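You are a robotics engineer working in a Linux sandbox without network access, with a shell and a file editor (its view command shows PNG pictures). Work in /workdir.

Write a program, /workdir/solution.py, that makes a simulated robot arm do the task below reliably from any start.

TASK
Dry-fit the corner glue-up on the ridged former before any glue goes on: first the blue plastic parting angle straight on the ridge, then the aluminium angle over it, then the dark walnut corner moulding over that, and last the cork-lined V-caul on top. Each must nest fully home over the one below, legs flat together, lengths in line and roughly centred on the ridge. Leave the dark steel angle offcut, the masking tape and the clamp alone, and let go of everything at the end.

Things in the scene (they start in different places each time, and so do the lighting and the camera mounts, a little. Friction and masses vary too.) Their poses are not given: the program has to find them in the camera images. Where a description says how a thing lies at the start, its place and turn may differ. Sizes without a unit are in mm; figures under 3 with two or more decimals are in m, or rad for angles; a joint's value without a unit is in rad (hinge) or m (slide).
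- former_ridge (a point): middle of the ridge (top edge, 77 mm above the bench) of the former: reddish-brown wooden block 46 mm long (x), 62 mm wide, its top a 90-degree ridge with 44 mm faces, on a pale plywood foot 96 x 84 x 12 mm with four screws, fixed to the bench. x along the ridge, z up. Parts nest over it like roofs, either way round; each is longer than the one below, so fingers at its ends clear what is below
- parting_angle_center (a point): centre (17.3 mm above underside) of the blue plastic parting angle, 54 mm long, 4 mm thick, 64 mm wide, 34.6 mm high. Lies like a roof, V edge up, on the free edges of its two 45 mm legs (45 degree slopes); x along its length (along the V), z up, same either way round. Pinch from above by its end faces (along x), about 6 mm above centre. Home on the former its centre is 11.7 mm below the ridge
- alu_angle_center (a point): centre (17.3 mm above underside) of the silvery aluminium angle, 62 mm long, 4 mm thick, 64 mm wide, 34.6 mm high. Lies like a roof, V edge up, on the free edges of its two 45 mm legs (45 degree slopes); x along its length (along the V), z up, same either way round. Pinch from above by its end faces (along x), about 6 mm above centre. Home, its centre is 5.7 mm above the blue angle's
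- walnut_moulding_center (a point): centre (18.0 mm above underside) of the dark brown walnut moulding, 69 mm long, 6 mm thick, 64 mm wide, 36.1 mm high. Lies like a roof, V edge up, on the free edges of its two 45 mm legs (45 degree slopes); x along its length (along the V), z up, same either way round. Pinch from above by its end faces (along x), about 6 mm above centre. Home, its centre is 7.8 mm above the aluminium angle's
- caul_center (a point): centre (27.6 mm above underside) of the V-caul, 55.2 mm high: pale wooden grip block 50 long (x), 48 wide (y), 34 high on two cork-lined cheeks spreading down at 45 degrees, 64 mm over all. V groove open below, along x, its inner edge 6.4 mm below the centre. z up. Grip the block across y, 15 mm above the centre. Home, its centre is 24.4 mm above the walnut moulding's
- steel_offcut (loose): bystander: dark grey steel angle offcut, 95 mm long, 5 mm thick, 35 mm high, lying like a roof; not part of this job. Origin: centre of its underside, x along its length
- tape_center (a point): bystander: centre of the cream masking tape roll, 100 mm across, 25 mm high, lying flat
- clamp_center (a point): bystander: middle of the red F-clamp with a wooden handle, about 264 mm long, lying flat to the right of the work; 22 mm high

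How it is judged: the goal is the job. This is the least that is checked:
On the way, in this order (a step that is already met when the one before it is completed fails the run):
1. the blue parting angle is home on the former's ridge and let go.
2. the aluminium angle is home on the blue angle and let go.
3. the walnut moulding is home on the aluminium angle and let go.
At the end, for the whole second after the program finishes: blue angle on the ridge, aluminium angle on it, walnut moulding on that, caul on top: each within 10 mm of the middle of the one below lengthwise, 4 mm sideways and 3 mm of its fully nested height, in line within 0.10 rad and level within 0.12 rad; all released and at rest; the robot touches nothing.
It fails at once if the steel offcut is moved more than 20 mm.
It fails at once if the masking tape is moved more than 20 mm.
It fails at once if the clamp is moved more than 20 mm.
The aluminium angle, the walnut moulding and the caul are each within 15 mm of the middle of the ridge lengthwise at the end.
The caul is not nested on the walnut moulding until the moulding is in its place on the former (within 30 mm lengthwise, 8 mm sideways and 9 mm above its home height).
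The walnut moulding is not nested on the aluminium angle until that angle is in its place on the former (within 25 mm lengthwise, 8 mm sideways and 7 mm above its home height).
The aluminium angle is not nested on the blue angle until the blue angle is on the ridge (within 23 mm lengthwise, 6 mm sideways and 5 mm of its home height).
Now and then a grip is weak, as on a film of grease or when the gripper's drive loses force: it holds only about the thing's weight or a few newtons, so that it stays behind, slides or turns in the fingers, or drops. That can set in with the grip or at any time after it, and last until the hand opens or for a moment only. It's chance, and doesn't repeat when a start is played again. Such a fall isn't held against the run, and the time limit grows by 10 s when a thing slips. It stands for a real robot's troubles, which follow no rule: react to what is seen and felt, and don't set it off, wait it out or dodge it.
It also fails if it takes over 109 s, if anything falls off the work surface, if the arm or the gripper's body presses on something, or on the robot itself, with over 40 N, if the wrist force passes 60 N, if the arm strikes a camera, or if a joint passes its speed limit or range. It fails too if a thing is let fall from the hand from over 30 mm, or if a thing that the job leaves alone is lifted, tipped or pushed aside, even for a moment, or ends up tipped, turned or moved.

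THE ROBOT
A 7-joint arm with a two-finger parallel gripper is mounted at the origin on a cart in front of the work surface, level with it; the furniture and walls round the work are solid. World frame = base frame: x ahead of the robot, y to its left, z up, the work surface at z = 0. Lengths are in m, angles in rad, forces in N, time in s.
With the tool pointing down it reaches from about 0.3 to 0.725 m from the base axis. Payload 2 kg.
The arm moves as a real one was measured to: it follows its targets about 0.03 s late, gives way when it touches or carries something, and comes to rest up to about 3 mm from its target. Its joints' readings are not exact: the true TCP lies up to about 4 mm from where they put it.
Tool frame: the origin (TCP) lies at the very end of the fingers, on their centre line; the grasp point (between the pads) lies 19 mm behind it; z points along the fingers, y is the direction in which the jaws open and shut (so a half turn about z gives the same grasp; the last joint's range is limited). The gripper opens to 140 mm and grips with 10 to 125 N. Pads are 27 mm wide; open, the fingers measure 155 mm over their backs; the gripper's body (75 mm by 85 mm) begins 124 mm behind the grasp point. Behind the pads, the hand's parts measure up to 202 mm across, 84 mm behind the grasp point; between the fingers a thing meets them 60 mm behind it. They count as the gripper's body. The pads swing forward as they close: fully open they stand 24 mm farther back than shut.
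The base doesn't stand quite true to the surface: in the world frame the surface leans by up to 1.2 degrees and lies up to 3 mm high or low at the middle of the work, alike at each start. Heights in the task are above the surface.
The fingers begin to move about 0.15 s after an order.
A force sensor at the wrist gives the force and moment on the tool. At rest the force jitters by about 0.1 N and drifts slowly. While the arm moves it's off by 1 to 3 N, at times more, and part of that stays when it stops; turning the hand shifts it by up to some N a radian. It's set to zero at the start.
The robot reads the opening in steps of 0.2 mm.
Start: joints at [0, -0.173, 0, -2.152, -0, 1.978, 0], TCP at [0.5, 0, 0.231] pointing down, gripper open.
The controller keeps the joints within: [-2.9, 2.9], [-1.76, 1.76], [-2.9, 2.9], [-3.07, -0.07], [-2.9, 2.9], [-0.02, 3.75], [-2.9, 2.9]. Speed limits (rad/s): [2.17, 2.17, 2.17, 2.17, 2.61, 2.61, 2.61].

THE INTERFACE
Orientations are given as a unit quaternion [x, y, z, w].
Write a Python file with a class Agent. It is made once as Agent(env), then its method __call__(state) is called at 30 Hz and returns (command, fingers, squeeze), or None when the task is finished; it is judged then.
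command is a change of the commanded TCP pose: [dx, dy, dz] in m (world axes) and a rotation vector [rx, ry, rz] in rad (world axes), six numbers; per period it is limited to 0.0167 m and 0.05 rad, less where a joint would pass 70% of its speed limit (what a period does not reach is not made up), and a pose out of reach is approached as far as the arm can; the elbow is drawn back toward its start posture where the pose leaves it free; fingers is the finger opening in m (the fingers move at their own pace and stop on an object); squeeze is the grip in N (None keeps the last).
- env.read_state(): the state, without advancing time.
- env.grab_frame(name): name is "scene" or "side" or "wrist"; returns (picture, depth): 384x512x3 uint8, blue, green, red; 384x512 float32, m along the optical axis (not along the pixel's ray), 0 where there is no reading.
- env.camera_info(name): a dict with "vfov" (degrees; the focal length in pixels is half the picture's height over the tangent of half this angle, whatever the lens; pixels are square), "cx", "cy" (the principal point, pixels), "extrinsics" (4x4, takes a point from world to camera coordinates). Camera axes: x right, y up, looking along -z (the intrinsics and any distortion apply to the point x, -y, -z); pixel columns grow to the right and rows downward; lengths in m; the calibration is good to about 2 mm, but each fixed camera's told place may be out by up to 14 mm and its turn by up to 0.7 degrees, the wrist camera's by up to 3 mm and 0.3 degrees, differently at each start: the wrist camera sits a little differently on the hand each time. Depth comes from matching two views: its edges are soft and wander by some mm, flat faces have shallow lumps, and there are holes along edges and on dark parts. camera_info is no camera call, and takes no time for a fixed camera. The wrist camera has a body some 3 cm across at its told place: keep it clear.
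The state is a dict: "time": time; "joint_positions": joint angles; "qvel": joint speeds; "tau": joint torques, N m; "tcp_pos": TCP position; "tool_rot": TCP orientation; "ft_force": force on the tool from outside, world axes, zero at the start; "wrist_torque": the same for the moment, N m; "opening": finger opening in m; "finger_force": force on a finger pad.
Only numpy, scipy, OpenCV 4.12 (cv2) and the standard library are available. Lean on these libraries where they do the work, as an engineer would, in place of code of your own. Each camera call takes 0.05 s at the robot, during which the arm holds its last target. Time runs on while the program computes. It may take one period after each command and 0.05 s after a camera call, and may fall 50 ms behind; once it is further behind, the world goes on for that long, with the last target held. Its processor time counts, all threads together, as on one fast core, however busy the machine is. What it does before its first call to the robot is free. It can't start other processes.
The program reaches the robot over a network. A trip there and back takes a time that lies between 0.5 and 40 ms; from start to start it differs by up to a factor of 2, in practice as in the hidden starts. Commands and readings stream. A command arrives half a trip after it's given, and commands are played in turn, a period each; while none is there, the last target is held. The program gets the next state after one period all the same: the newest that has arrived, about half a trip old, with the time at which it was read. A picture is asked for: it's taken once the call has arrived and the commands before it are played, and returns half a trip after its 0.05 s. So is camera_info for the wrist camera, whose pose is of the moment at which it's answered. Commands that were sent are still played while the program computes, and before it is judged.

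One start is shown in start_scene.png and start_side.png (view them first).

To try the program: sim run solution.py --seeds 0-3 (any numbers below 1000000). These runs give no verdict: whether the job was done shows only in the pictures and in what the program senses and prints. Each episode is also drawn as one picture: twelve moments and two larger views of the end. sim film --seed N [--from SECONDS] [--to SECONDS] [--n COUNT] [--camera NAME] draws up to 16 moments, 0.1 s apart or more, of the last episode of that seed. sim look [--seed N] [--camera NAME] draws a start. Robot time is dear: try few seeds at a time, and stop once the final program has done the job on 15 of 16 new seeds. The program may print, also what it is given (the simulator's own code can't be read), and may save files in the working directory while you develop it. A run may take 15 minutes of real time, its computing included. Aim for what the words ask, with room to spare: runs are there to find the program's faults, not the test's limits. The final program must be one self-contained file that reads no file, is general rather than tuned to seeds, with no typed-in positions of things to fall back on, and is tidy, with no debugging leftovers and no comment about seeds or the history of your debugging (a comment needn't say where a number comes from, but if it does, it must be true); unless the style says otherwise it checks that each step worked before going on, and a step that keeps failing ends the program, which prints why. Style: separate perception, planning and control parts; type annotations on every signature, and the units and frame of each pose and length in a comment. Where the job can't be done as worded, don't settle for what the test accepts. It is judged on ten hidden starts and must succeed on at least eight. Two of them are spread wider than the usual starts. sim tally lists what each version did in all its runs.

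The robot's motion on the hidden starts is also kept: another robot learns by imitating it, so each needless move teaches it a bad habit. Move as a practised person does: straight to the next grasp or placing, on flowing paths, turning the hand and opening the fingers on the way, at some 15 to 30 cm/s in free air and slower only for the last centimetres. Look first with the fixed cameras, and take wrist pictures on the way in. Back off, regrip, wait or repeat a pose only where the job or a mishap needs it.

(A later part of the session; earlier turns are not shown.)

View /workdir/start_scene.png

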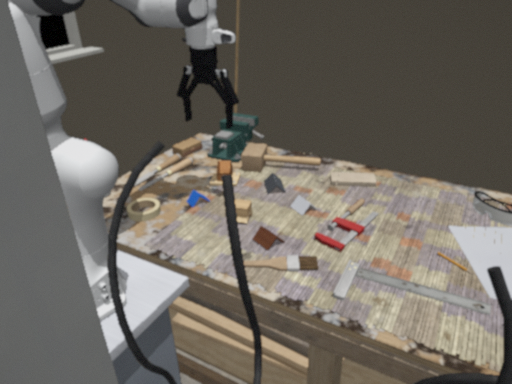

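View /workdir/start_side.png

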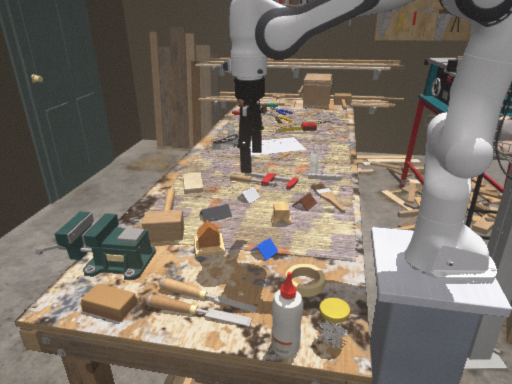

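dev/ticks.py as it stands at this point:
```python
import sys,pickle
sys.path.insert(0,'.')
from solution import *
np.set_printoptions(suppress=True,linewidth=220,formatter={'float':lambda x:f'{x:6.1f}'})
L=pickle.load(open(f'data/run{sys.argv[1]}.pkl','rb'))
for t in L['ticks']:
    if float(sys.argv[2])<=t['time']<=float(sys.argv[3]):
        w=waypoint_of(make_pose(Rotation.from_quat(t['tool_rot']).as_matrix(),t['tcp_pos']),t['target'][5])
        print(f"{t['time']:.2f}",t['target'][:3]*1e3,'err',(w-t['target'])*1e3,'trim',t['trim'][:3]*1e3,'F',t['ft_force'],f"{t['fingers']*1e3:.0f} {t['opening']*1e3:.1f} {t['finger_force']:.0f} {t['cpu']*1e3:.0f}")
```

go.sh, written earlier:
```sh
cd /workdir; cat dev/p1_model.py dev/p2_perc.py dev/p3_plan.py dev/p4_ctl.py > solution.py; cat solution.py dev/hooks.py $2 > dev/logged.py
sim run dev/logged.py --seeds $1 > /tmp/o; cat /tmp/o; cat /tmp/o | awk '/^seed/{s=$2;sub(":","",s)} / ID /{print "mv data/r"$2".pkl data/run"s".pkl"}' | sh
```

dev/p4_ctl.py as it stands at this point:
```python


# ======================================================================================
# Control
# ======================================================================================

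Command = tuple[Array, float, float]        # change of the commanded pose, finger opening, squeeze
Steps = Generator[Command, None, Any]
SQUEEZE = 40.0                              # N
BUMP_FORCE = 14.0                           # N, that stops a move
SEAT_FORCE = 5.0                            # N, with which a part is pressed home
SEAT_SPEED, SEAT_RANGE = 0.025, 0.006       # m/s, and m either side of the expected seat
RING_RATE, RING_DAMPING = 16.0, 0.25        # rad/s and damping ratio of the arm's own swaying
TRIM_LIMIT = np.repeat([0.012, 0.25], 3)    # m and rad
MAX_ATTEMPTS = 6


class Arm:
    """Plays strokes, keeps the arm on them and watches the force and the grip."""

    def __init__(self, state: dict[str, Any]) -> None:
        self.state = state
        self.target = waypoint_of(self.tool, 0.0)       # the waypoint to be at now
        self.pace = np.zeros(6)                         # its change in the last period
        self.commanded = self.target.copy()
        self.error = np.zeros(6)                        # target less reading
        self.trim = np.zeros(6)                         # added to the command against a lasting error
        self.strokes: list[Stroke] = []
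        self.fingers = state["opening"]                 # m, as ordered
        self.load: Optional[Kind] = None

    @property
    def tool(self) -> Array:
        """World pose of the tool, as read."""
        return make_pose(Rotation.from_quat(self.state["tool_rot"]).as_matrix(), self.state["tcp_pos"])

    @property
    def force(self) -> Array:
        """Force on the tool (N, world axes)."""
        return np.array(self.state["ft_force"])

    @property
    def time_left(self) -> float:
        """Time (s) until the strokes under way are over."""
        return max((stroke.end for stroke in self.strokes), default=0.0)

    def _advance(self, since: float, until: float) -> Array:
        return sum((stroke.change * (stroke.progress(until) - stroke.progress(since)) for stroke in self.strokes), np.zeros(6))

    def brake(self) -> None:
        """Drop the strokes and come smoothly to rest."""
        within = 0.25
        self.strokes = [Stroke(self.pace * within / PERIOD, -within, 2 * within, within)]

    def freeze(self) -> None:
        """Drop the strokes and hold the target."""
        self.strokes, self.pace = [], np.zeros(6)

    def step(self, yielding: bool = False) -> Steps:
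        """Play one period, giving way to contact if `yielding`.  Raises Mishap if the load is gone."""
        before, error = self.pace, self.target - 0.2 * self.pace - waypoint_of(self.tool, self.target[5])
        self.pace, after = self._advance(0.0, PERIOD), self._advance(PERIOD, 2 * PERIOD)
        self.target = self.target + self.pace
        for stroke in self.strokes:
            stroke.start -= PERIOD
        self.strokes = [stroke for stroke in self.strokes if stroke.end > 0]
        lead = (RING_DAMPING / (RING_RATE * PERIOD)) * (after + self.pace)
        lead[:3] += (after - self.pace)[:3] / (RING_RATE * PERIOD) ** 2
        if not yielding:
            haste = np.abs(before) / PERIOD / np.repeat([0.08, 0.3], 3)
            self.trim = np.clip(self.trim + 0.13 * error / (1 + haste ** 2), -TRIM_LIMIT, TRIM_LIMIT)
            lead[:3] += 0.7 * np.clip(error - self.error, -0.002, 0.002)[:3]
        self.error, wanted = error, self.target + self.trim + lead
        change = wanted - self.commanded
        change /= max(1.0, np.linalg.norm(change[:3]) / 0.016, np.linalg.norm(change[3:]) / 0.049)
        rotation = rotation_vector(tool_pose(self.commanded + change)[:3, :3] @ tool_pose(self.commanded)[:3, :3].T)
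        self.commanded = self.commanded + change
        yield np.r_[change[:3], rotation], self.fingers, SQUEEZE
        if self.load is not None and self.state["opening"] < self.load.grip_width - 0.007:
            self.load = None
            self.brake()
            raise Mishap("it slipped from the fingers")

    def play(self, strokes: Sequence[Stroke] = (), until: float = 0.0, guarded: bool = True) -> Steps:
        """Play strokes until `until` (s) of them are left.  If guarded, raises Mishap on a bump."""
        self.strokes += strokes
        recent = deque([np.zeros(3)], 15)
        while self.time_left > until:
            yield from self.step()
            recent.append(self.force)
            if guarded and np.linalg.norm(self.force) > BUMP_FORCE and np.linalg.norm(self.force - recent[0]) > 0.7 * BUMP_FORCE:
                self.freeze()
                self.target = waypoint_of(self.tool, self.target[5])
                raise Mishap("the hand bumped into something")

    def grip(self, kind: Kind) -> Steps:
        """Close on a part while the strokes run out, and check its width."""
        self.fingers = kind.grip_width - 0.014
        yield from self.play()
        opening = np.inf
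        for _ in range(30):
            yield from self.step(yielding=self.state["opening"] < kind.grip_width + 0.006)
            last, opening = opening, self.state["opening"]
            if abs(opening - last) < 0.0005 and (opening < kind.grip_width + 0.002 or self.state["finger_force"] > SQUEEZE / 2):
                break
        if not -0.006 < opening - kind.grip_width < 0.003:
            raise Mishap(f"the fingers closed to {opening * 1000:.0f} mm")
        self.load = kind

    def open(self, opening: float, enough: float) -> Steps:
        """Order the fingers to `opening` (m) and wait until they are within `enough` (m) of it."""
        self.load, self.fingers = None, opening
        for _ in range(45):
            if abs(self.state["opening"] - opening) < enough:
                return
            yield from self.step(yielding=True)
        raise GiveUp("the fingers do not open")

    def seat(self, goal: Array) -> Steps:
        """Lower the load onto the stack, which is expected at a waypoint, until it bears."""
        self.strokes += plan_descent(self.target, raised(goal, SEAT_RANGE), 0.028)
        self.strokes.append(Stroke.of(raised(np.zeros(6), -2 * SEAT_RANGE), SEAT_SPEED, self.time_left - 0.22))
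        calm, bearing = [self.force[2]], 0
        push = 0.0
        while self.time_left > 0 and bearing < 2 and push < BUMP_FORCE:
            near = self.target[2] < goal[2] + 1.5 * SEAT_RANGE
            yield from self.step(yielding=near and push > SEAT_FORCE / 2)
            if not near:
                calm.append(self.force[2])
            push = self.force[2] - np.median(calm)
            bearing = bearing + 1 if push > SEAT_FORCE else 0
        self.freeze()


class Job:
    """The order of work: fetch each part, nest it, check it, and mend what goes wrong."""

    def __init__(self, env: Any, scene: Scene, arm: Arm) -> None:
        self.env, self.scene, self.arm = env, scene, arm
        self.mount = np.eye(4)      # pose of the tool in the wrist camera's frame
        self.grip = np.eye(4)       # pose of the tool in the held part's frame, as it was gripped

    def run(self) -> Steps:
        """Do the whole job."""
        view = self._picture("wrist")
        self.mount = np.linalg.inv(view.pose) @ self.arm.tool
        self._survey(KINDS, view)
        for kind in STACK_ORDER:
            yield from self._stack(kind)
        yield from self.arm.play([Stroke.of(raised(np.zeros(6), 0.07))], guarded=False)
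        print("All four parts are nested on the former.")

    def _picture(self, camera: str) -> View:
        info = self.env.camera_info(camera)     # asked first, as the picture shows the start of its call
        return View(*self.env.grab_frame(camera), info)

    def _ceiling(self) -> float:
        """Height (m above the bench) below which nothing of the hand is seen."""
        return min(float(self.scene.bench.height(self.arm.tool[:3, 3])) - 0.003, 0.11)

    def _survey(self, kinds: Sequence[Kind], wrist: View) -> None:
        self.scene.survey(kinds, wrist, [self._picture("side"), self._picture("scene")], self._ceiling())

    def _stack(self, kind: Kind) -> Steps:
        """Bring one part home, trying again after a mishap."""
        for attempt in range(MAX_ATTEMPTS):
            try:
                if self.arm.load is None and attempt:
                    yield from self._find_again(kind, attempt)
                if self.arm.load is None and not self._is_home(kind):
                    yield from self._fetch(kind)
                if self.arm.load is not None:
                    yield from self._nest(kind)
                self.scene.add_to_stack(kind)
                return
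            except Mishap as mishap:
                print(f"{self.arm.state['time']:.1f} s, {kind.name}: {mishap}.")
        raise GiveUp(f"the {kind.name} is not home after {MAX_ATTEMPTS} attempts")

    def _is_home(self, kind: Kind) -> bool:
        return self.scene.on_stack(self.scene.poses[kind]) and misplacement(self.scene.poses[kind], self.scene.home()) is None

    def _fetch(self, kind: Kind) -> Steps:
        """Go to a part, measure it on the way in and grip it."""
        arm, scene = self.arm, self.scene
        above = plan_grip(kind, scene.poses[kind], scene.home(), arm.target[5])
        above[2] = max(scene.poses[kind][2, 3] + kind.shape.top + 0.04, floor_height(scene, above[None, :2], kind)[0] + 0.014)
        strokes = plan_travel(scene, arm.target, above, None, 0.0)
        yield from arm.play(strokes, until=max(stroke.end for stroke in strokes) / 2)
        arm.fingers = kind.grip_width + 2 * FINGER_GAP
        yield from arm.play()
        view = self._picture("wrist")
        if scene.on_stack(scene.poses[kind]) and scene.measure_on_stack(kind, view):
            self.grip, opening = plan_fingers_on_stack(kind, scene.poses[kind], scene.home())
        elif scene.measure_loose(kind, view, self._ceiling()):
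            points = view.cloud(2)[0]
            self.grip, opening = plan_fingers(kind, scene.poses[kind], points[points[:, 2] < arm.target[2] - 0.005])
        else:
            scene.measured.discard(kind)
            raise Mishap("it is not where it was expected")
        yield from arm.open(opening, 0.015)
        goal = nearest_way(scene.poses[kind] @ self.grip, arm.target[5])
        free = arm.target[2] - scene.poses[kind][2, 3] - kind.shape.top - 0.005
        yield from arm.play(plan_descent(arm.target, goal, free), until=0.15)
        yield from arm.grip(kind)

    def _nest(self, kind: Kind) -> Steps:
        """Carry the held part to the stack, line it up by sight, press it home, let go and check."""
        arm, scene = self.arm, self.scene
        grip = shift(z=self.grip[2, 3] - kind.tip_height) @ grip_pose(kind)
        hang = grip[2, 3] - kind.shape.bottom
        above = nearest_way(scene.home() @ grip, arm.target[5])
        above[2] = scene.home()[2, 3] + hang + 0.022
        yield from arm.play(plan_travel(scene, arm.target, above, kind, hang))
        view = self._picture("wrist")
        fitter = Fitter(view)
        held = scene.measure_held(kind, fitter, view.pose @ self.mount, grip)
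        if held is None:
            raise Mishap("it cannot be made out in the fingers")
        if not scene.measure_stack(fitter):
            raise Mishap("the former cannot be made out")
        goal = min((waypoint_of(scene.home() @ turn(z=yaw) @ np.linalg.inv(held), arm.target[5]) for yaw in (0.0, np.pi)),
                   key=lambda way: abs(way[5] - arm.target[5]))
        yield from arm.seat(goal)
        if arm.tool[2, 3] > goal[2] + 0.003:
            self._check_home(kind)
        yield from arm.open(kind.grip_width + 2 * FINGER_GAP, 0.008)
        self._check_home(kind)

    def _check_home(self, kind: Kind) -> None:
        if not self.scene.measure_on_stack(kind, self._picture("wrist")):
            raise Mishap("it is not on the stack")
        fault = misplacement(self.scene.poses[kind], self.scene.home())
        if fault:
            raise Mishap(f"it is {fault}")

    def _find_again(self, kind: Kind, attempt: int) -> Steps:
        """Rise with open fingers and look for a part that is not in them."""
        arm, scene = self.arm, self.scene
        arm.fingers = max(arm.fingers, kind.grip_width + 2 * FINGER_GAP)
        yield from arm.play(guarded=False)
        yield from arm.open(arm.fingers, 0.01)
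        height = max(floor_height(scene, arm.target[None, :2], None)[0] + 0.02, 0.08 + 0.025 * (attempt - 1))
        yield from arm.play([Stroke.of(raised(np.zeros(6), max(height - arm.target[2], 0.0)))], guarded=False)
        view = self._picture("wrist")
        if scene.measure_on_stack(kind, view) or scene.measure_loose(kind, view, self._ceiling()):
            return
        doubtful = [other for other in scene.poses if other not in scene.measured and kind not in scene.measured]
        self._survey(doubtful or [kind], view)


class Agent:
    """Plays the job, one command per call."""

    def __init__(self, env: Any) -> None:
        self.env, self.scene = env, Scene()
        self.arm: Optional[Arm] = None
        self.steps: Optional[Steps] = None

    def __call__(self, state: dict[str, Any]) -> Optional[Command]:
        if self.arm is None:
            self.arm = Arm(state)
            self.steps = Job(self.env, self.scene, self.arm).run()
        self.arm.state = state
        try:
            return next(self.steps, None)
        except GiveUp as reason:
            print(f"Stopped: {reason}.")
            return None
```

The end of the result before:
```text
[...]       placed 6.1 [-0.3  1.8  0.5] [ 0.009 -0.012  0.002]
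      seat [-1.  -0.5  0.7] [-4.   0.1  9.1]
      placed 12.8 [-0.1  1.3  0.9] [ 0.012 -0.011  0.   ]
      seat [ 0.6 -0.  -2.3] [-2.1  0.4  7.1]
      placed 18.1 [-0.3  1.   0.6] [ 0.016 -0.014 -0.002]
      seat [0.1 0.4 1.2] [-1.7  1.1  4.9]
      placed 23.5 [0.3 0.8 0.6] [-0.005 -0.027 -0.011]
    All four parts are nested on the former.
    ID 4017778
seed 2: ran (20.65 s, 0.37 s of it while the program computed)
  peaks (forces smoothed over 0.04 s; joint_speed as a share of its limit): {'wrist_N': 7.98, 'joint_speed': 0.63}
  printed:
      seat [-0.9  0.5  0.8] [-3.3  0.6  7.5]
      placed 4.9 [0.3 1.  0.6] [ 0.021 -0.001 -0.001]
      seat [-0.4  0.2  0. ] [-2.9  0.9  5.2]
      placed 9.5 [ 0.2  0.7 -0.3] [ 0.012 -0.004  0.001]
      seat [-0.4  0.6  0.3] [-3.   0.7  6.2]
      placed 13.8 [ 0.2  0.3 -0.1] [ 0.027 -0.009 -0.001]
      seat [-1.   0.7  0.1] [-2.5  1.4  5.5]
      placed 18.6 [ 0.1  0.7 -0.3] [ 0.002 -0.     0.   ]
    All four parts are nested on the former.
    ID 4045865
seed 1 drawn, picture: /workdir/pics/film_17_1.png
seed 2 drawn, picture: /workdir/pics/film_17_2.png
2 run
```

```bash
cd /workdir; python3 dev/show.py 1 | grep -v '^[0-3] '; python3 dev/ticks.py 1 4.6 6.6;  python3 dev/ticks.py 1 8.0 9.9 | cut -c1-80
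```

View /workdir/pics/film_17_1.png

```text
4 [5.1, 5.108, 5.158] [0.  0.1 0. ] [0.1 0.5 0.1]
     blue parting angle [1. 1. 1.] [0.4643 0.0388 0.1241] [-0.018 -0.006] -1.117 [-0.47  0.57]
     former [0.16 1.   1.  ] [0.4646 0.045  0.0742] [-0.014  0.002] 2.032 [ 0.07 -0.23]
5 [6.125, 6.125, 6.183] [0. 0. 0.] [-0.1  0.3 -0.7]
     blue parting angle [1.   0.99 1.  ] [0.4631 0.044  0.0748] [-0.007  0.015] 2.034 [-0.42  0.56]
6 [8.55, 8.55, 8.6] [0. 0. 0.] [ 0.  -0.3  0.2]
     aluminium angle [0.99 1.   0.99] [ 0.5758 -0.4199  0.0281] [-0.022  0.012] 2.367 [-0.01 -0.05]
7 [11.833, 11.842, 11.892] [-0.   0.1  0. ] [-0.   0.4  0. ]
     aluminium angle [0.99 0.98 1.  ] [0.4657 0.0404 0.1297] [-0.001 -0.002] -1.099 [-0.01 -0.05]
     stack [0.17 0.98 0.97] [0.4641 0.0449 0.0742] [-0.012 -0.003] 2.031 [ 0.04 -0.15]
8 [12.858, 12.867, 12.917] [ 0.1  0.  -0.1] [-0.1  0.1 -0.7]
     aluminium angle [1. 1. 1.] [0.4631 0.044  0.0807] [-0.008  0.013] 2.031 [-0.01 -0.05]
9 [14.45, 14.45, 14.508] [0. 0. 0.] [ 0. -0.  0.]
     walnut moulding [1. 1. 1.] [ 0.4711 -0.1357  0.0257] [-0.021  0.003] 3.072 [ 0.34 -0.28]
10 [16.942, 16.942, 16.992] [0. 0. 0.] [0.1 0.4 0.1]
     walnut moulding [0.99 1.   1.  ] [0.4649 0.0409 0.1345] [-0.011 -0.004] -1.103 [ 0.33 -0.28]
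     stack [0.16 0.98 0.97] [0.464  0.045  0.0742] [-0.011 -0.004] 2.033 [ 0.05 -0.2 ]
11 [18.125, 18.133, 18.183] [-0.   0.  -0.2] [ 0.1  0.  -0.8]
     walnut moulding [0.99 1.   1.  ] [0.4633 0.044  0.0861] [-0.006  0.017] 2.031 [ 0.34 -0.28]
12 [19.95, 19.95, 20.008] [0. 0. 0.] [ 0.2 -0.2  0.2]
     V-caul [0.84 0.68 0.68] [ 0.6688 -0.1747  0.0184] [0.155 0.055] 0.125 [ 0.15 -0.35]
     V-caul [0.85 1.   0.95] [ 0.6684 -0.1796  0.0181] [0.016 0.002] -1.452 [ 0.15 -0.35]
     V-caul [0.98 0.84 0.82] [ 0.6688 -0.1814  0.0182] [-0.016 -0.01 ] 0.03 [ 0.16 -0.33]
13 [22.608, 22.608, 22.667] [0. 0. 0.] [-0.   0.5  0. ]
     V-caul [0.91 1.   0.99] [0.4671 0.0431 0.1364] [-0.012 -0.013] 2.006 [ 0.15 -0.35]
     stack [0.22 1.   0.92] [0.461  0.0505 0.0738] [-0.01   0.003] 2.033 [ 0.09 -0.28]
14 [23.567, 23.567, 23.617] [0. 0. 0.] [ 0.1 -0.  -0.4]
     V-caul [0.9 1.  1. ] [0.4606 0.0499 0.0942] [0.017 0.01 ] 2.022 [ 0.14 -0.35]
4.60 [ 466.5  -25.1  103.8] err [   0.2   -8.9   -0.0   -0.8   -1.0  -28.1] trim [  -0.8   -1.2    0.1] F [   1.2   -0.7    0.7] 40 52.0 40 1
4.63 [ 466.1  -15.8  103.8] err [   0.2   -8.9   -0.0   -0.6   -1.1  -28.1] trim [  -0.8   -1.2    0.1] F [   2.1    0.0   -0.3] 40 52.0 40 1
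4.67 [ 465.8   -6.5  103.8] err [   0.2   -8.8   -0.0   -0.5   -1.1  -28.2] trim [  -0.7   -1.2    0.1] F [   1.1   -0.8   -1.2] 40 52.0 40 0
4.70 [ 465.4    2.6  103.8] err [   0.2   -8.7   -0.0   -0.4   -1.2  -27.5] trim [  -0.7   -1.2    0.1] F [   1.2   -0.9   -1.4] 40 52.0 40 2
4.73 [ 465.1   11.2  103.8] err [   0.2   -8.4   -0.0   -0.3   -1.3  -25.5] trim [  -0.7   -1.3    0.1] F [   0.8    1.0    0.7] 40 52.0 40 0
4.77 [ 464.8   19.0  103.8] err [   0.2   -7.9   -0.0   -0.1   -1.4  -22.6] trim [  -0.7   -1.3    0.1] F [   0.5    0.9   -0.3] 40 52.0 40 0
4.80 [ 464.5   25.8  103.8] err [   0.2   -7.2   -0.0    0.2   -1.5  -19.6] trim [  -0.6   -1.3    0.1] F [   0.1    1.7    0.2] 40 52.0 40 0
4.83 [ 464.3   31.5  103.8] err [   0.1   -6.5   -0.0    0.5   -1.6  -16.6] trim [  -0.6   -1.3    0.1] F [   0.2    2.1   -0.0] 40 52.0 40 0
4.87 [ 464.1   36.0  103.8] err [  -0.0   -5.7   -0.0    0.8   -1.6  -13.8] trim [  -0.6   -1.3    0.1] F [   0.3    2.3   -0.5] 40 52.0 40 0
4.90 [ 464.0   39.2  103.8] err [  -0.2   -5.0   -0.1    1.0   -1.6  -11.3] trim [  -0.5   -1.3    0.1] F [  -0.2    2.1   -0.3] 40 52.0 40 0
4.93 [ 463.9   41.4  103.8] err [  -0.3   -4.4   -0.1    1.2   -1.6   -9.4] trim [  -0.5   -1.2    0.1] F [  -0.3    1.6   -0.5] 40 52.0 40 1
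4.97 [ 463.8   42.6  103.8] err [  -0.4   -3.8   -0.1    1.2   -1.7   -8.1] trim [  -0.4   -1.0    0.1] F [  -0.0    0.6   -0.5] 40 52.0 40 1
5.00 [ 463.8   43.2  103.8] err [  -0.4   -3.2   -0.0    1.3   -1.8   -7.5] trim [  -0.3   -0.8    0.1] F [  -0.2    0.5   -0.2] 40 52.0 40 0
5.03 [ 463.8   43.3  103.8] err [  -0.4   -2.7    0.0    1.3   -1.9   -6.7] trim [  -0.3   -0.4    0.1] F [   0.1    0.4   -0.2] 40 52.0 40 0
5.07 [ 463.8   43.3  103.8] err [  -0.4   -2.3    0.1    1.3   -2.1   -5.8] trim [  -0.2   -0.2    0.1] F [   0.1    0.0   -0.4] 40 52.0 40 0
5.10 [ 463.8   43.4  103.7] err [  -0.3   -2.0    0.3    1.3   -2.4   -5.1] trim [  -0.2    0.1    0.1] F [   0.3    0.5   -0.5] 40 52.0 40 20
5.19 [ 463.8   43.8  103.0] err [  -0.3   -1.5    0.9    1.0   -2.8   -4.7] trim [  -0.2    0.2    0.0] F [   0.3   -0.4    1.3] 40 52.0 40 1
5.22 [ 463.7   44.8  101.4] err [  -0.6   -1.8    1.8    0.1   -2.4   -4.6] trim [  -0.1    0.3    0.0] F [   0.2    0.1    1.5] 40 52.0 40 0
5.26 [ 463.7   46.0   98.5] err [  -0.9   -1.9    2.9   -0.8   -1.5   -3.8] trim [   0.0    0.4    0.1] F [  -0.3    0.5    0.7] 40 52.0 40 0
5.29 [ 463.6   47.0   94.6] err [  -1.1   -1.7    4.0   -1.1   -0.2   -2.8] trim [   0.2    0.4    0.1] F [  -0.6    0.2    1.3] 40 52.0 40 0
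5.33 [ 463.6   47.5   89.8] err [  -1.0   -1.1    4.9   -0.3    1.4   -1.9] trim [   0.3    0.5    0.1] F [  -0.7    1.1    1.5] 40 52.0 40 0
5.36 [ 463.6   47.7   84.8] err [  -0.8   -0.6    5.3    1.3    3.0   -1.7] trim [   0.4    0.5    0.1] F [   0.2    0.1    0.4] 40 52.0 40 0
5.39 [ 463.6   47.7   79.8] err [  -0.5   -0.3    5.4    3.1    3.9   -2.4] trim [   0.5    0.6    0.2] F [  -0.2   -0.0   -0.8] 40 52.0 40 0
5.42 [ 463.6   47.7   74.8] err [  -0.2   -0.1    5.2    4.7    4.0   -3.1] trim [   0.5    0.6    0.2] F [   0.4   -0.3   -1.0] 40 52.0 40 0
5.46 [ 463.6   47.7   70.0] err [  -0.0    0.1    5.0    5.4    3.4   -2.9] trim [   0.5    0.6    0.2] F [   0.6   -0.1   -0.5] 40 52.0 40 0
5.49 [ 463.6   47.7   65.7] err [   0.0    0.1    4.5    5.0    2.5   -2.1] trim [   0.5    0.5    0.2] F [   0.6    0.1   -1.3] 40 52.0 40 0
5.53 [ 463.6   47.7   62.2] err [  -0.0    0.2    3.7    4.1    1.7   -1.5] trim [   0.5    0.5    0.3] F [   0.6    0.1   -1.2] 40 52.0 40 0
5.56 [ 463.6   47.7   59.8] err [  -0.1    0.3    2.9    3.1    0.8   -1.2] trim [   0.5    0.5    0.3] F [   0.9    0.2   -1.7] 40 52.0 40 0
5.59 [ 463.6   47.7   58.2] err [  -0.1    0.4    2.1    2.2   -0.0   -1.0] trim [   0.5    0.4    0.3] F [  -0.1    0.7   -1.9] 40 52.0 40 0
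5.62 [ 463.6   47.7   57.2] err [   0.1    0.6    1.6    1.6   -0.8   -0.8] trim [   0.5    0.4    0.2] F [  -0.4    0.7   -1.2] 40 52.0 40 1
5.66 [ 463.6   47.7   56.4] err [   0.2    0.6    1.5    1.2   -1.4   -0.8] trim [   0.5    0.3    0.2] F [   0.0    0.5   -0.6] 40 52.0 40 0
5.69 [ 463.6   47.7   55.6] err [   0.3    0.6    1.6    1.0   -1.7   -0.8] trim [   0.4    0.2    0.1] F [  -0.3    0.3    0.7] 40 52.0 40 0
5.72 [ 463.6   47.7   54.7] err [   0.0    0.3    1.7    0.5   -0.8   -0.5] trim [   0.4    0.2    0.0] F [  -1.4   -0.1    1.9] 40 52.0 40 0
5.76 [ 463.6   47.7   53.9] err [  -0.5   -0.2    1.9   -0.1    0.6   -0.5] trim [   0.5    0.2   -0.1] F [  -1.5   -0.3    1.8] 40 52.0 40 0
5.79 [ 463.6   47.7   53.1] err [  -0.8   -0.5    2.1   -0.5    1.7   -0.6] trim [   0.5    0.2   -0.1] F [  -2.0   -0.9    2.8] 40 52.0 40 0
5.83 [ 463.6   47.7   52.2] err [  -1.1   -0.9    2.4   -1.0    2.7   -0.4] trim [   0.5    0.2   -0.1] F [  -4.1   -1.4    6.5] 40 52.0 40 0
5.86 [ 463.6   47.7   52.2] err [  -1.2   -1.1    2.2   -1.2    3.1   -0.7] trim [   0.5    0.2   -0.1] F [  -4.0   -0.1    7.2] 80 52.0 40 0
5.89 [ 463.6   47.7   52.2] err [  -1.2   -1.0    2.2   -1.3    3.1   -0.7] trim [   0.5    0.2   -0.1] F [  -3.8   -1.6    7.3] 80 52.2 40 0
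5.92 [ 463.6   47.7   52.2] err [  -1.2   -1.1    2.2   -1.3    3.1   -0.7] trim [   0.5    0.2   -0.1] F [  -3.8   -1.0    7.3] 80 52.0 40 0
5.96 [ 463.6   47.7   52.2] err [  -1.2   -1.1    2.2   -1.3    3.1   -0.7] trim [   0.5    0.2   -0.1] F [  -3.7   -1.2    7.3] 80 52.0 40 0
5.99 [ 463.6   47.7   52.2] err [  -1.2   -1.1    2.2   -1.2    3.1   -0.7] trim [   0.5    0.2   -0.1] F [  -3.9   -1.1    7.1] 80 52.0 40 0
6.03 [ 463.6   47.7   52.2] err [  -1.2   -1.0    2.2   -1.1    3.0   -0.7] trim [   0.5    0.2   -0.1] F [  -0.8   -0.4    0.1] 80 54.4 0 1
6.06 [ 463.6   47.7   52.2] err [  -0.5   -0.8    2.0   -0.8    1.1   -0.6] trim [   0.5    0.2   -0.1] F [   0.2   -0.2    0.7] 80 62.0 0 0
6.09 [ 463.6   47.7   52.2] err [   0.5   -0.4    1.6   -0.3   -1.5   -0.4] trim [   0.5    0.2   -0.1] F [   0.5    0.6    0.5] 80 70.4 0 0
6.12 [ 463.6   47.7   52.3] err [   1.0    0.0    1.1    0.1   -2.9   -0.3] trim [   0.4    0.2   -0.2] F [   0.5    0.7    0.1] 80 78.1 0 15
6.22 [ 463.6   47.7   52.9] err [   0.9    0.3   -0.2    0.4   -2.1   -0.4] trim [   0.3    0.1   -0.3] F [  -0.5    0.7   -0.6] 80 80.0 0 0
6.25 [ 463.6   47.7   54.3] err [   1.2    0.1   -1.1    0.3   -3.0   -0.8] trim [   0.1    0.1   -0.3] F [  -0.2    0.9   -1.1] 80 80.0 0 0
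6.28 [ 463.6   47.7   56.8] err [   1.6   -0.1   -2.4    0.1   -4.1   -1.2] trim [  -0.1    0.1   -0.4] F [   0.1    0.2   -1.8] 80 80.0 0 0
6.32 [ 463.6   47.7   60.6] err [   1.9   -0.4   -3.8   -0.4   -4.7   -1.5] trim [  -0.3    0.2   -0.4] F [  -0.1    0.2   -2.4] 80 80.0 0 0
6.35 [ 463.6   47.7   65.4] err [   1.9   -0.6   -5.1   -1.3   -4.8   -1.6] trim [  -0.6    0.3   -0.4] F [  -0.2   -0.1   -2.6] 80 80.0 0 0
6.38 [ 463.6   47.6   71.1] err [   1.8   -0.8   -6.1   -2.4   -4.7   -1.4] trim [  -0.8    0.4   -0.5] F [  -0.3    0.4   -1.9] 80 80.0 0 0
6.42 [ 463.7   47.3   77.1] err [   1.7   -0.6   -6.6   -3.6   -4.7   -1.4] trim [  -1.1    0.5   -0.5] F [   0.3    1.3   -0.6] 80 80.0 0 0
6.45 [ 464.0   46.3   83.1] err [   1.5   -0.2   -6.4   -4.3   -4.7   -1.6] trim [  -1.3    0.6   -0.5] F [   0.7    1.3   -0.7] 80 80.0 0 0
6.48 [ 464.4   44.5   88.5] err [   1.2    0.6   -5.7   -4.4   -4.7   -1.8] trim [  -1.5    0.8   -0.5] F [   0.3    1.5    0.1] 80 80.0 0 0
6.52 [ 465.2   41.8   93.0] err [   0.5    1.6   -4.7   -3.9   -4.3   -2.3] trim [  -1.7    0.9   -0.5] F [  -0.2    1.5    1.5] 80 80.0 0 0
6.55 [ 466.2   37.8   96.3] err [  -0.2    2.7   -3.5   -3.3   -3.6   -2.8] trim [  -1.8    1.0   -0.6] F [  -0.4    3.1    2.4] 80 80.0 0 0
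6.58 [ 467.5   32.7   98.5] err [  -1.0    3.8   -2.3   -2.6   -2.5   -3.4] trim [  -1.9    1.1   -0.6] F [  -0.9    2.2    2.5] 80 80.0 0 0
8.02 [ 568.0 -349.5   79.8] err [  -3.6    8.4    0.9   -1.2    0.6   -7.3] trim
8.05 [ 570.3 -358.6   79.0] err [  -3.6    8.3    0.9   -1.4    0.7   -7.3] trim
8.08 [ 572.7 -367.6   78.2] err [  -3.7    8.3    0.8   -1.5    0.8   -7.3] trim
8.12 [ 575.1 -376.6   77.6] err [  -3.7    8.4    0.8   -1.5    0.8   -7.3] trim
8.15 [ 577.4 -385.5   77.0] err [  -3.6    8.4    0.7   -1.3    0.7   -7.2] trim
8.18 [ 579.6 -393.8   76.5] err [  -3.5    8.2    0.5   -1.0    0.7   -7.0] trim
8.22 [ 581.6 -401.5   76.1] err [  -3.4    7.8    0.4   -0.4    0.7   -6.6] trim
8.25 [ 583.4 -408.2   75.8] err [  -3.2    7.2    0.1    0.3    0.8   -6.2] trim
8.28 [ 584.9 -413.9   75.5] err [  -3.0    6.4   -0.1    1.1    1.0   -5.6] trim
8.32 [ 586.0 -418.3   75.3] err [  -2.6    5.5   -0.3    1.9    1.1   -4.9] trim
8.35 [ 586.9 -421.6   75.2] err [  -2.0    4.5   -0.3    2.5    1.2   -4.3] trim
8.38 [ 587.5 -423.8   75.1] err [  -1.4    3.6   -0.3    3.3    1.1   -3.7] trim
8.42 [ 587.8 -425.1   75.1] err [  -0.6    2.9   -0.2    4.0    0.9   -3.1] trim
8.45 [ 588.0 -425.7   75.0] err [   0.1    2.4   -0.0    4.5    0.5   -2.5] trim
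8.48 [ 588.0 -425.9   75.0] err [   0.8    2.1    0.2    5.0    0.1   -2.1] trim
8.52 [ 588.0 -425.9   75.0] err [   1.3    1.9    0.5    5.1   -0.3   -1.8] trim
8.55 [ 587.9 -425.8   74.9] err [   1.7    1.8    0.9    4.8   -0.5   -1.2] trim
8.63 [ 587.0 -425.4   74.3] err [   2.1    1.2    1.4    4.5   -0.0   -0.9] trim
8.67 [ 585.1 -424.6   72.6] err [   2.5    0.8    1.9    6.4    0.9   -2.3] trim
8.70 [ 582.3 -423.4   69.8] err [   2.7    0.4    2.4    8.3    2.0   -3.5] trim
8.73 [ 579.4 -422.1   65.8] err [   2.8   -0.2    3.2    8.8    2.9   -3.3] trim
8.77 [ 577.2 -421.1   61.1] err [   2.9   -0.7    4.0    7.7    3.3   -2.3] trim
8.80 [ 575.9 -420.5   56.1] err [   2.9   -0.8    4.7    5.5    3.1   -0.5] trim
8.83 [ 575.6 -420.4   51.1] err [   2.7   -0.3    5.2    3.5    2.6    1.6] trim
8.87 [ 575.6 -420.4   46.1] err [   2.3    0.5    5.5    2.4    1.9    2.4] trim
8.90 [ 575.6 -420.4   41.1] err [   1.4    1.2    5.6    2.0    1.4    1.8] trim
8.93 [ 575.6 -420.4   36.1] err [   0.4    1.5    5.6    1.7    1.2    1.1] trim
8.97 [ 575.6 -420.4   31.1] err [  -0.4    1.5    5.6    1.4    1.0    0.6] trim
9.00 [ 575.6 -420.4   26.1] err [  -0.7    1.1    5.5    1.1    0.6    0.2] trim
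9.03 [ 575.6 -420.4   21.1] err [  -0.8    0.7    5.5    0.9    0.2   -0.1] trim
9.07 [ 575.6 -420.4   16.4] err [  -0.7    0.3    5.2    0.7   -0.2   -0.0] trim
9.10 [ 575.6 -420.4   12.4] err [  -0.5    0.1    4.6    0.5   -0.4    0.3] trim
9.13 [ 575.6 -420.4    9.5] err [  -0.4   -0.1    3.5    0.2   -0.5    0.6] trim
9.17 [ 575.6 -420.4    7.9] err [  -0.1   -0.2    2.4   -0.3   -0.6    0.6] trim
9.20 [ 575.6 -420.4    7.2] err [   0.1   -0.3    1.4   -0.7   -0.9    0.5] trim
9.23 [ 575.6 -420.4    7.1] err [   0.3   -0.3    0.8   -1.0   -1.1    0.4] trim
9.27 [ 575.6 -420.4    7.1] err [   0.5   -0.2    0.7   -0.9   -1.3    0.4] trim
9.30 [ 575.6 -420.4    7.1] err [   0.6   -0.1    0.8   -0.8   -1.6    0.3] trim
9.33 [ 575.6 -420.4    7.1] err [   0.6   -0.1    0.8   -0.7   -1.7    0.2] trim
9.37 [ 575.6 -420.4    7.1] err [   0.6   -0.1    0.8   -0.7   -1.6    0.2] trim
9.40 [ 575.6 -420.4    7.1] err [   0.5   -0.2    0.7   -0.7   -1.6    0.1] trim
9.43 [ 575.6 -420.4    7.1] err [   0.9   -0.7    1.5   -1.7   -2.6    0.2] trim
9.47 [ 575.6 -420.4    7.2] err [   1.0   -0.8    1.7   -1.9   -3.1    0.0] trim
9.50 [ 575.6 -420.4    7.6] err [   0.9   -0.7    1.2   -1.5   -2.9    0.0] trim
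9.53 [ 575.6 -420.4    8.6] err [   0.7   -0.6    0.0   -1.2   -2.4    0.2] trim
9.57 [ 575.6 -420.4   10.5] err [   0.7   -0.6   -1.6   -1.3   -2.0    0.2] trim
9.60 [ 575.6 -420.4   13.5] err [   0.7   -0.7   -3.3   -1.7   -1.9    0.2] trim
9.63 [ 575.6 -420.4   17.6] err [   0.9   -0.8   -4.9   -2.2   -2.2    0.2] trim
9.67 [ 575.6 -420.4   23.0] err [   1.1   -0.9   -6.2   -2.7   -2.5    0.2] trim
9.70 [ 575.6 -420.3   29.5] err [   1.2   -1.0   -7.1   -2.8   -2.9    0.2] trim
9.73 [ 575.5 -420.0   37.1] err [   1.3   -1.1   -7.7   -2.7   -3.2    0.3] trim
9.77 [ 575.3 -419.0   45.3] err [   1.3   -1.3   -8.0   -2.0   -3.3    0.5] trim
9.80 [ 574.8 -417.2   54.1] err [   1.4   -1.8   -8.0   -1.0   -3.2    0.9] trim
9.83 [ 574.2 -414.4   63.0] err [   1.6   -2.5   -7.7    0.4   -3.1    1.5] trim
9.87 [ 573.2 -410.5   71.8] err [   1.9   -3.4   -7.3    1.9   -2.9    2.1] trim
9.90 [ 572.0 -405.3   80.1] err [   2.1   -4.6   -6.7    3.0   -2.3    2.7] trim
```

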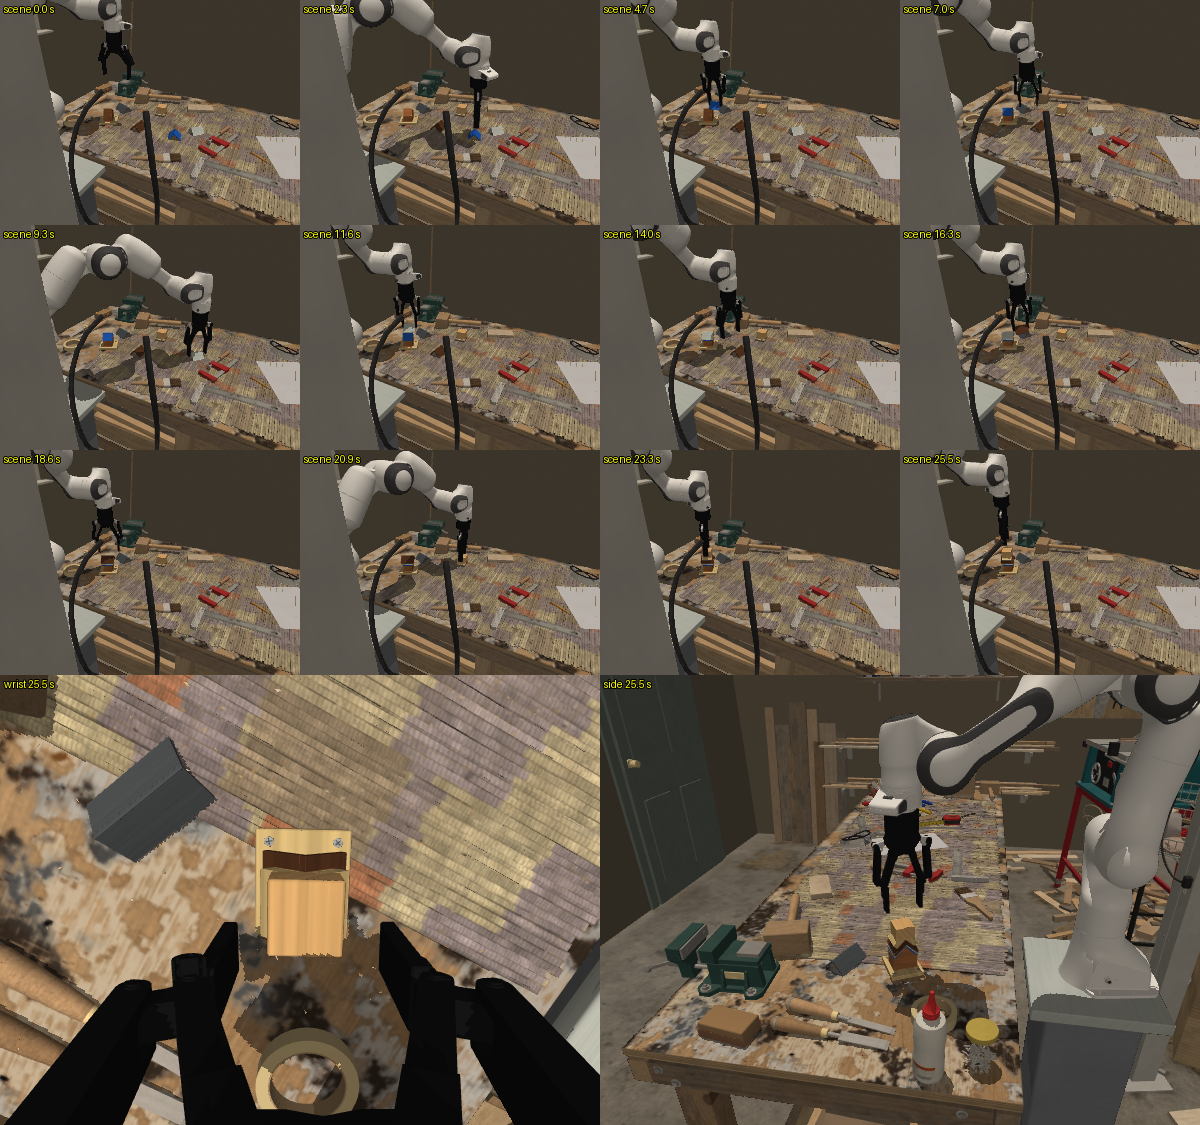

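```bash
cd /workdir; python3 - <<'E'
p=open('dev/p4_ctl.py').read()
p=p.replace('''        recent = deque([np.zeros(3)], 15)
''','''        limit = max(BUMP_FORCE, np.linalg.norm(self.force) + SEAT_FORCE) if guarded else np.inf
''').replace('''            recent.append(self.force)
            if guarded and np.linalg.norm(self.force) > BUMP_FORCE and np.linalg.norm(self.force - recent[0]) > 0.7 * BUMP_FORCE:
''','''            if np.linalg.norm(self.force) > limit:
''')
open('dev/p4_ctl.py','w').write(p)
E
sed -i '/^from collections import deque/d' dev/p1_model.py
cat > dev/slips.py <<'E'
import sys,pickle,numpy as np
for s in sys.argv[1:]:
    T=pickle.load(open(f'data/run{s}.pkl','rb'))['ticks']; out=[];on=False
    for a,b in zip(T,T[1:]):
        w=b['fingers']<.058 and a['fingers']<.058 and b['finger_force']<25 and abs(a['opening']-b['opening'])<.003 and b['opening']<b['fingers']+.016
        if w and not on: out.append([round(b['time'],1),0])
        if w: out[-1][1]+=1
        on=w
    print(s,'weak',out,'maxF %.1f'%max(np.linalg.norm(t['ft_force']) for t in T),'q7',np.round([f([t['joint_positions'][6] for t in T]) for f in(min,max)],2),'cpu',sorted(int(t['cpu']*1e3) for t in T)[-5:])
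E
sh dev/go.sh 3-8 | grep -v -e seat -e drawn -e ID; python3 dev/slips.py 1 2 3 4 5 6 7 8
```

```text
seed 3: ran (23.08 s, 0.33 s of it while the program computed)
  peaks (forces smoothed over 0.04 s; joint_speed as a share of its limit): {'wrist_N': 6.07, 'joint_speed': 0.61}
  printed:
      placed 5.0 [-0.4  0.9 -0. ] [ 0.019 -0.005 -0.003]
      placed 10.8 [ 0.1  0.4 -0.3] [ 0.02  -0.009 -0.005]
      placed 16.3 [-0.3  0.2 -0.3] [ 0.026 -0.004 -0.002]
      placed 21.1 [ 0.9  0.  -0.9] [ 0.018  0.01  -0.002]
    All four parts are nested on the former.
seed 4: ran (26.72 s, 0.47 s of it while the program computed)
  peaks (forces smoothed over 0.04 s; joint_speed as a share of its limit): {'wrist_N': 7.01, 'joint_speed': 0.64}
  printed:
    2.8 s, blue parting angle: it slipped from the fingers.
      placed 8.0 [-0.4 -1.1 -0.5] [-0.025  0.008 -0.009]
      placed 13.7 [-0.5 -0.7 -0.5] [-0.025  0.003 -0.008]
      placed 18.4 [-0.4 -0.3 -0.7] [-0.033  0.012  0.002]
      placed 24.7 [-0.1  0.  -0.3] [ 0.011  0.022 -0.016]
    All four parts are nested on the former.
seed 5: ran (23.67 s, 0.38 s of it while the program computed)
  peaks (forces smoothed over 0.04 s; joint_speed as a share of its limit): {'wrist_N': 9.52, 'joint_speed': 0.48}
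  printed:
      placed 5.2 [0.5 1.5 0.4] [ 0.016 -0.009  0.005]
      placed 10.6 [ 0.5  0.9 -0.1] [ 0.016 -0.008  0.003]
      placed 15.2 [ 0.1  0.5 -0.1] [ 0.026 -0.007  0.003]
      placed 21.6 [ 0.3  0.1 -0.7] [-0.011  0.     0.008]
    All four parts are nested on the former.
seed 6: ran (22.15 s, 0.37 s of it while the program computed)
  peaks (forces smoothed over 0.04 s; joint_speed as a share of its limit): {'wrist_N': 8.64, 'joint_speed': 0.59}
  printed:
      placed 4.8 [-0.2  1.9  0.5] [ 0.01  -0.004 -0.002]
      placed 10.1 [0.  1.3 0.3] [ 0.011 -0.007 -0.004]
      placed 15.5 [0.5 0.6 0.1] [ 0.025 -0.009  0.001]
      placed 20.1 [-0.   0.7  0.5] [ 0.004 -0.036 -0.004]
    All four parts are nested on the former.
seed 7: ran (21.8 s, 0.32 s of it while the program computed)
  peaks (forces smoothed over 0.04 s; joint_speed as a share of its limit): {'wrist_N': 8.15, 'joint_speed': 0.48}
  printed:
      placed 4.7 [0.5 1.5 0.3] [ 0.015 -0.005 -0.009]
      placed 10.7 [-0.2  1.1  0.1] [ 0.011 -0.012 -0.011]
      placed 15.0 [ 0.2  0.5 -0.2] [ 0.025 -0.005 -0.011]
      placed 19.5 [-0.8  1.4  0.2] [ 0.017  0.017 -0.   ]
      placed 19.8 [-0.6  1.8 -0.3] [ 0.057  0.012 -0.027]
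    All four parts are nested on the former.
seed 8: ran (21.13 s, 0.34 s of it while the program computed)
  peaks (forces smoothed over 0.04 s; joint_speed as a share of its limit): {'wrist_N': 11.2, 'joint_speed': 0.65}
  printed:
      placed 4.8 [0.2 2.1 0. ] [ 0.014 -0.002 -0.002]
      placed 9.6 [-0.1  1.5 -0.1] [ 0.017 -0.008 -0.002]
      placed 14.4 [-0.   1.2 -0.3] [ 0.027 -0.009  0.001]
      placed 19.1 [-0.7  0.9 -0.8] [ 0.004 -0.001 -0.024]
    All four parts are nested on the former.
6 run
1 weak [[16.6, 33]] maxF 12.3 q7 [-1.98  0.58] cpu [30, 30, 33, 44, 354]
2 weak [] maxF 8.5 q7 [-0.07  1.81] cpu [28, 34, 39, 44, 379]
3 weak [] maxF 6.9 q7 [-1.9   1.28] cpu [28, 35, 36, 36, 324]
4 weak [[2.6, 7]] maxF 7.9 q7 [-1.63  0.87] cpu [36, 36, 53, 57, 340]
5 weak [] maxF 17.0 q7 [-0.43  1.94] cpu [30, 32, 36, 41, 356]
6 weak [] maxF 9.0 q7 [-1.58  0.56] cpu [33, 34, 35, 37, 352]
7 weak [[2.6, 54], [19.3, 2]] maxF 33.4 q7 [-0.2   1.44] cpu [34, 34, 38, 42, 306]
8 weak [] maxF 11.4 q7 [-0.53  1.05] cpu [34, 36, 39, 44, 334]
```

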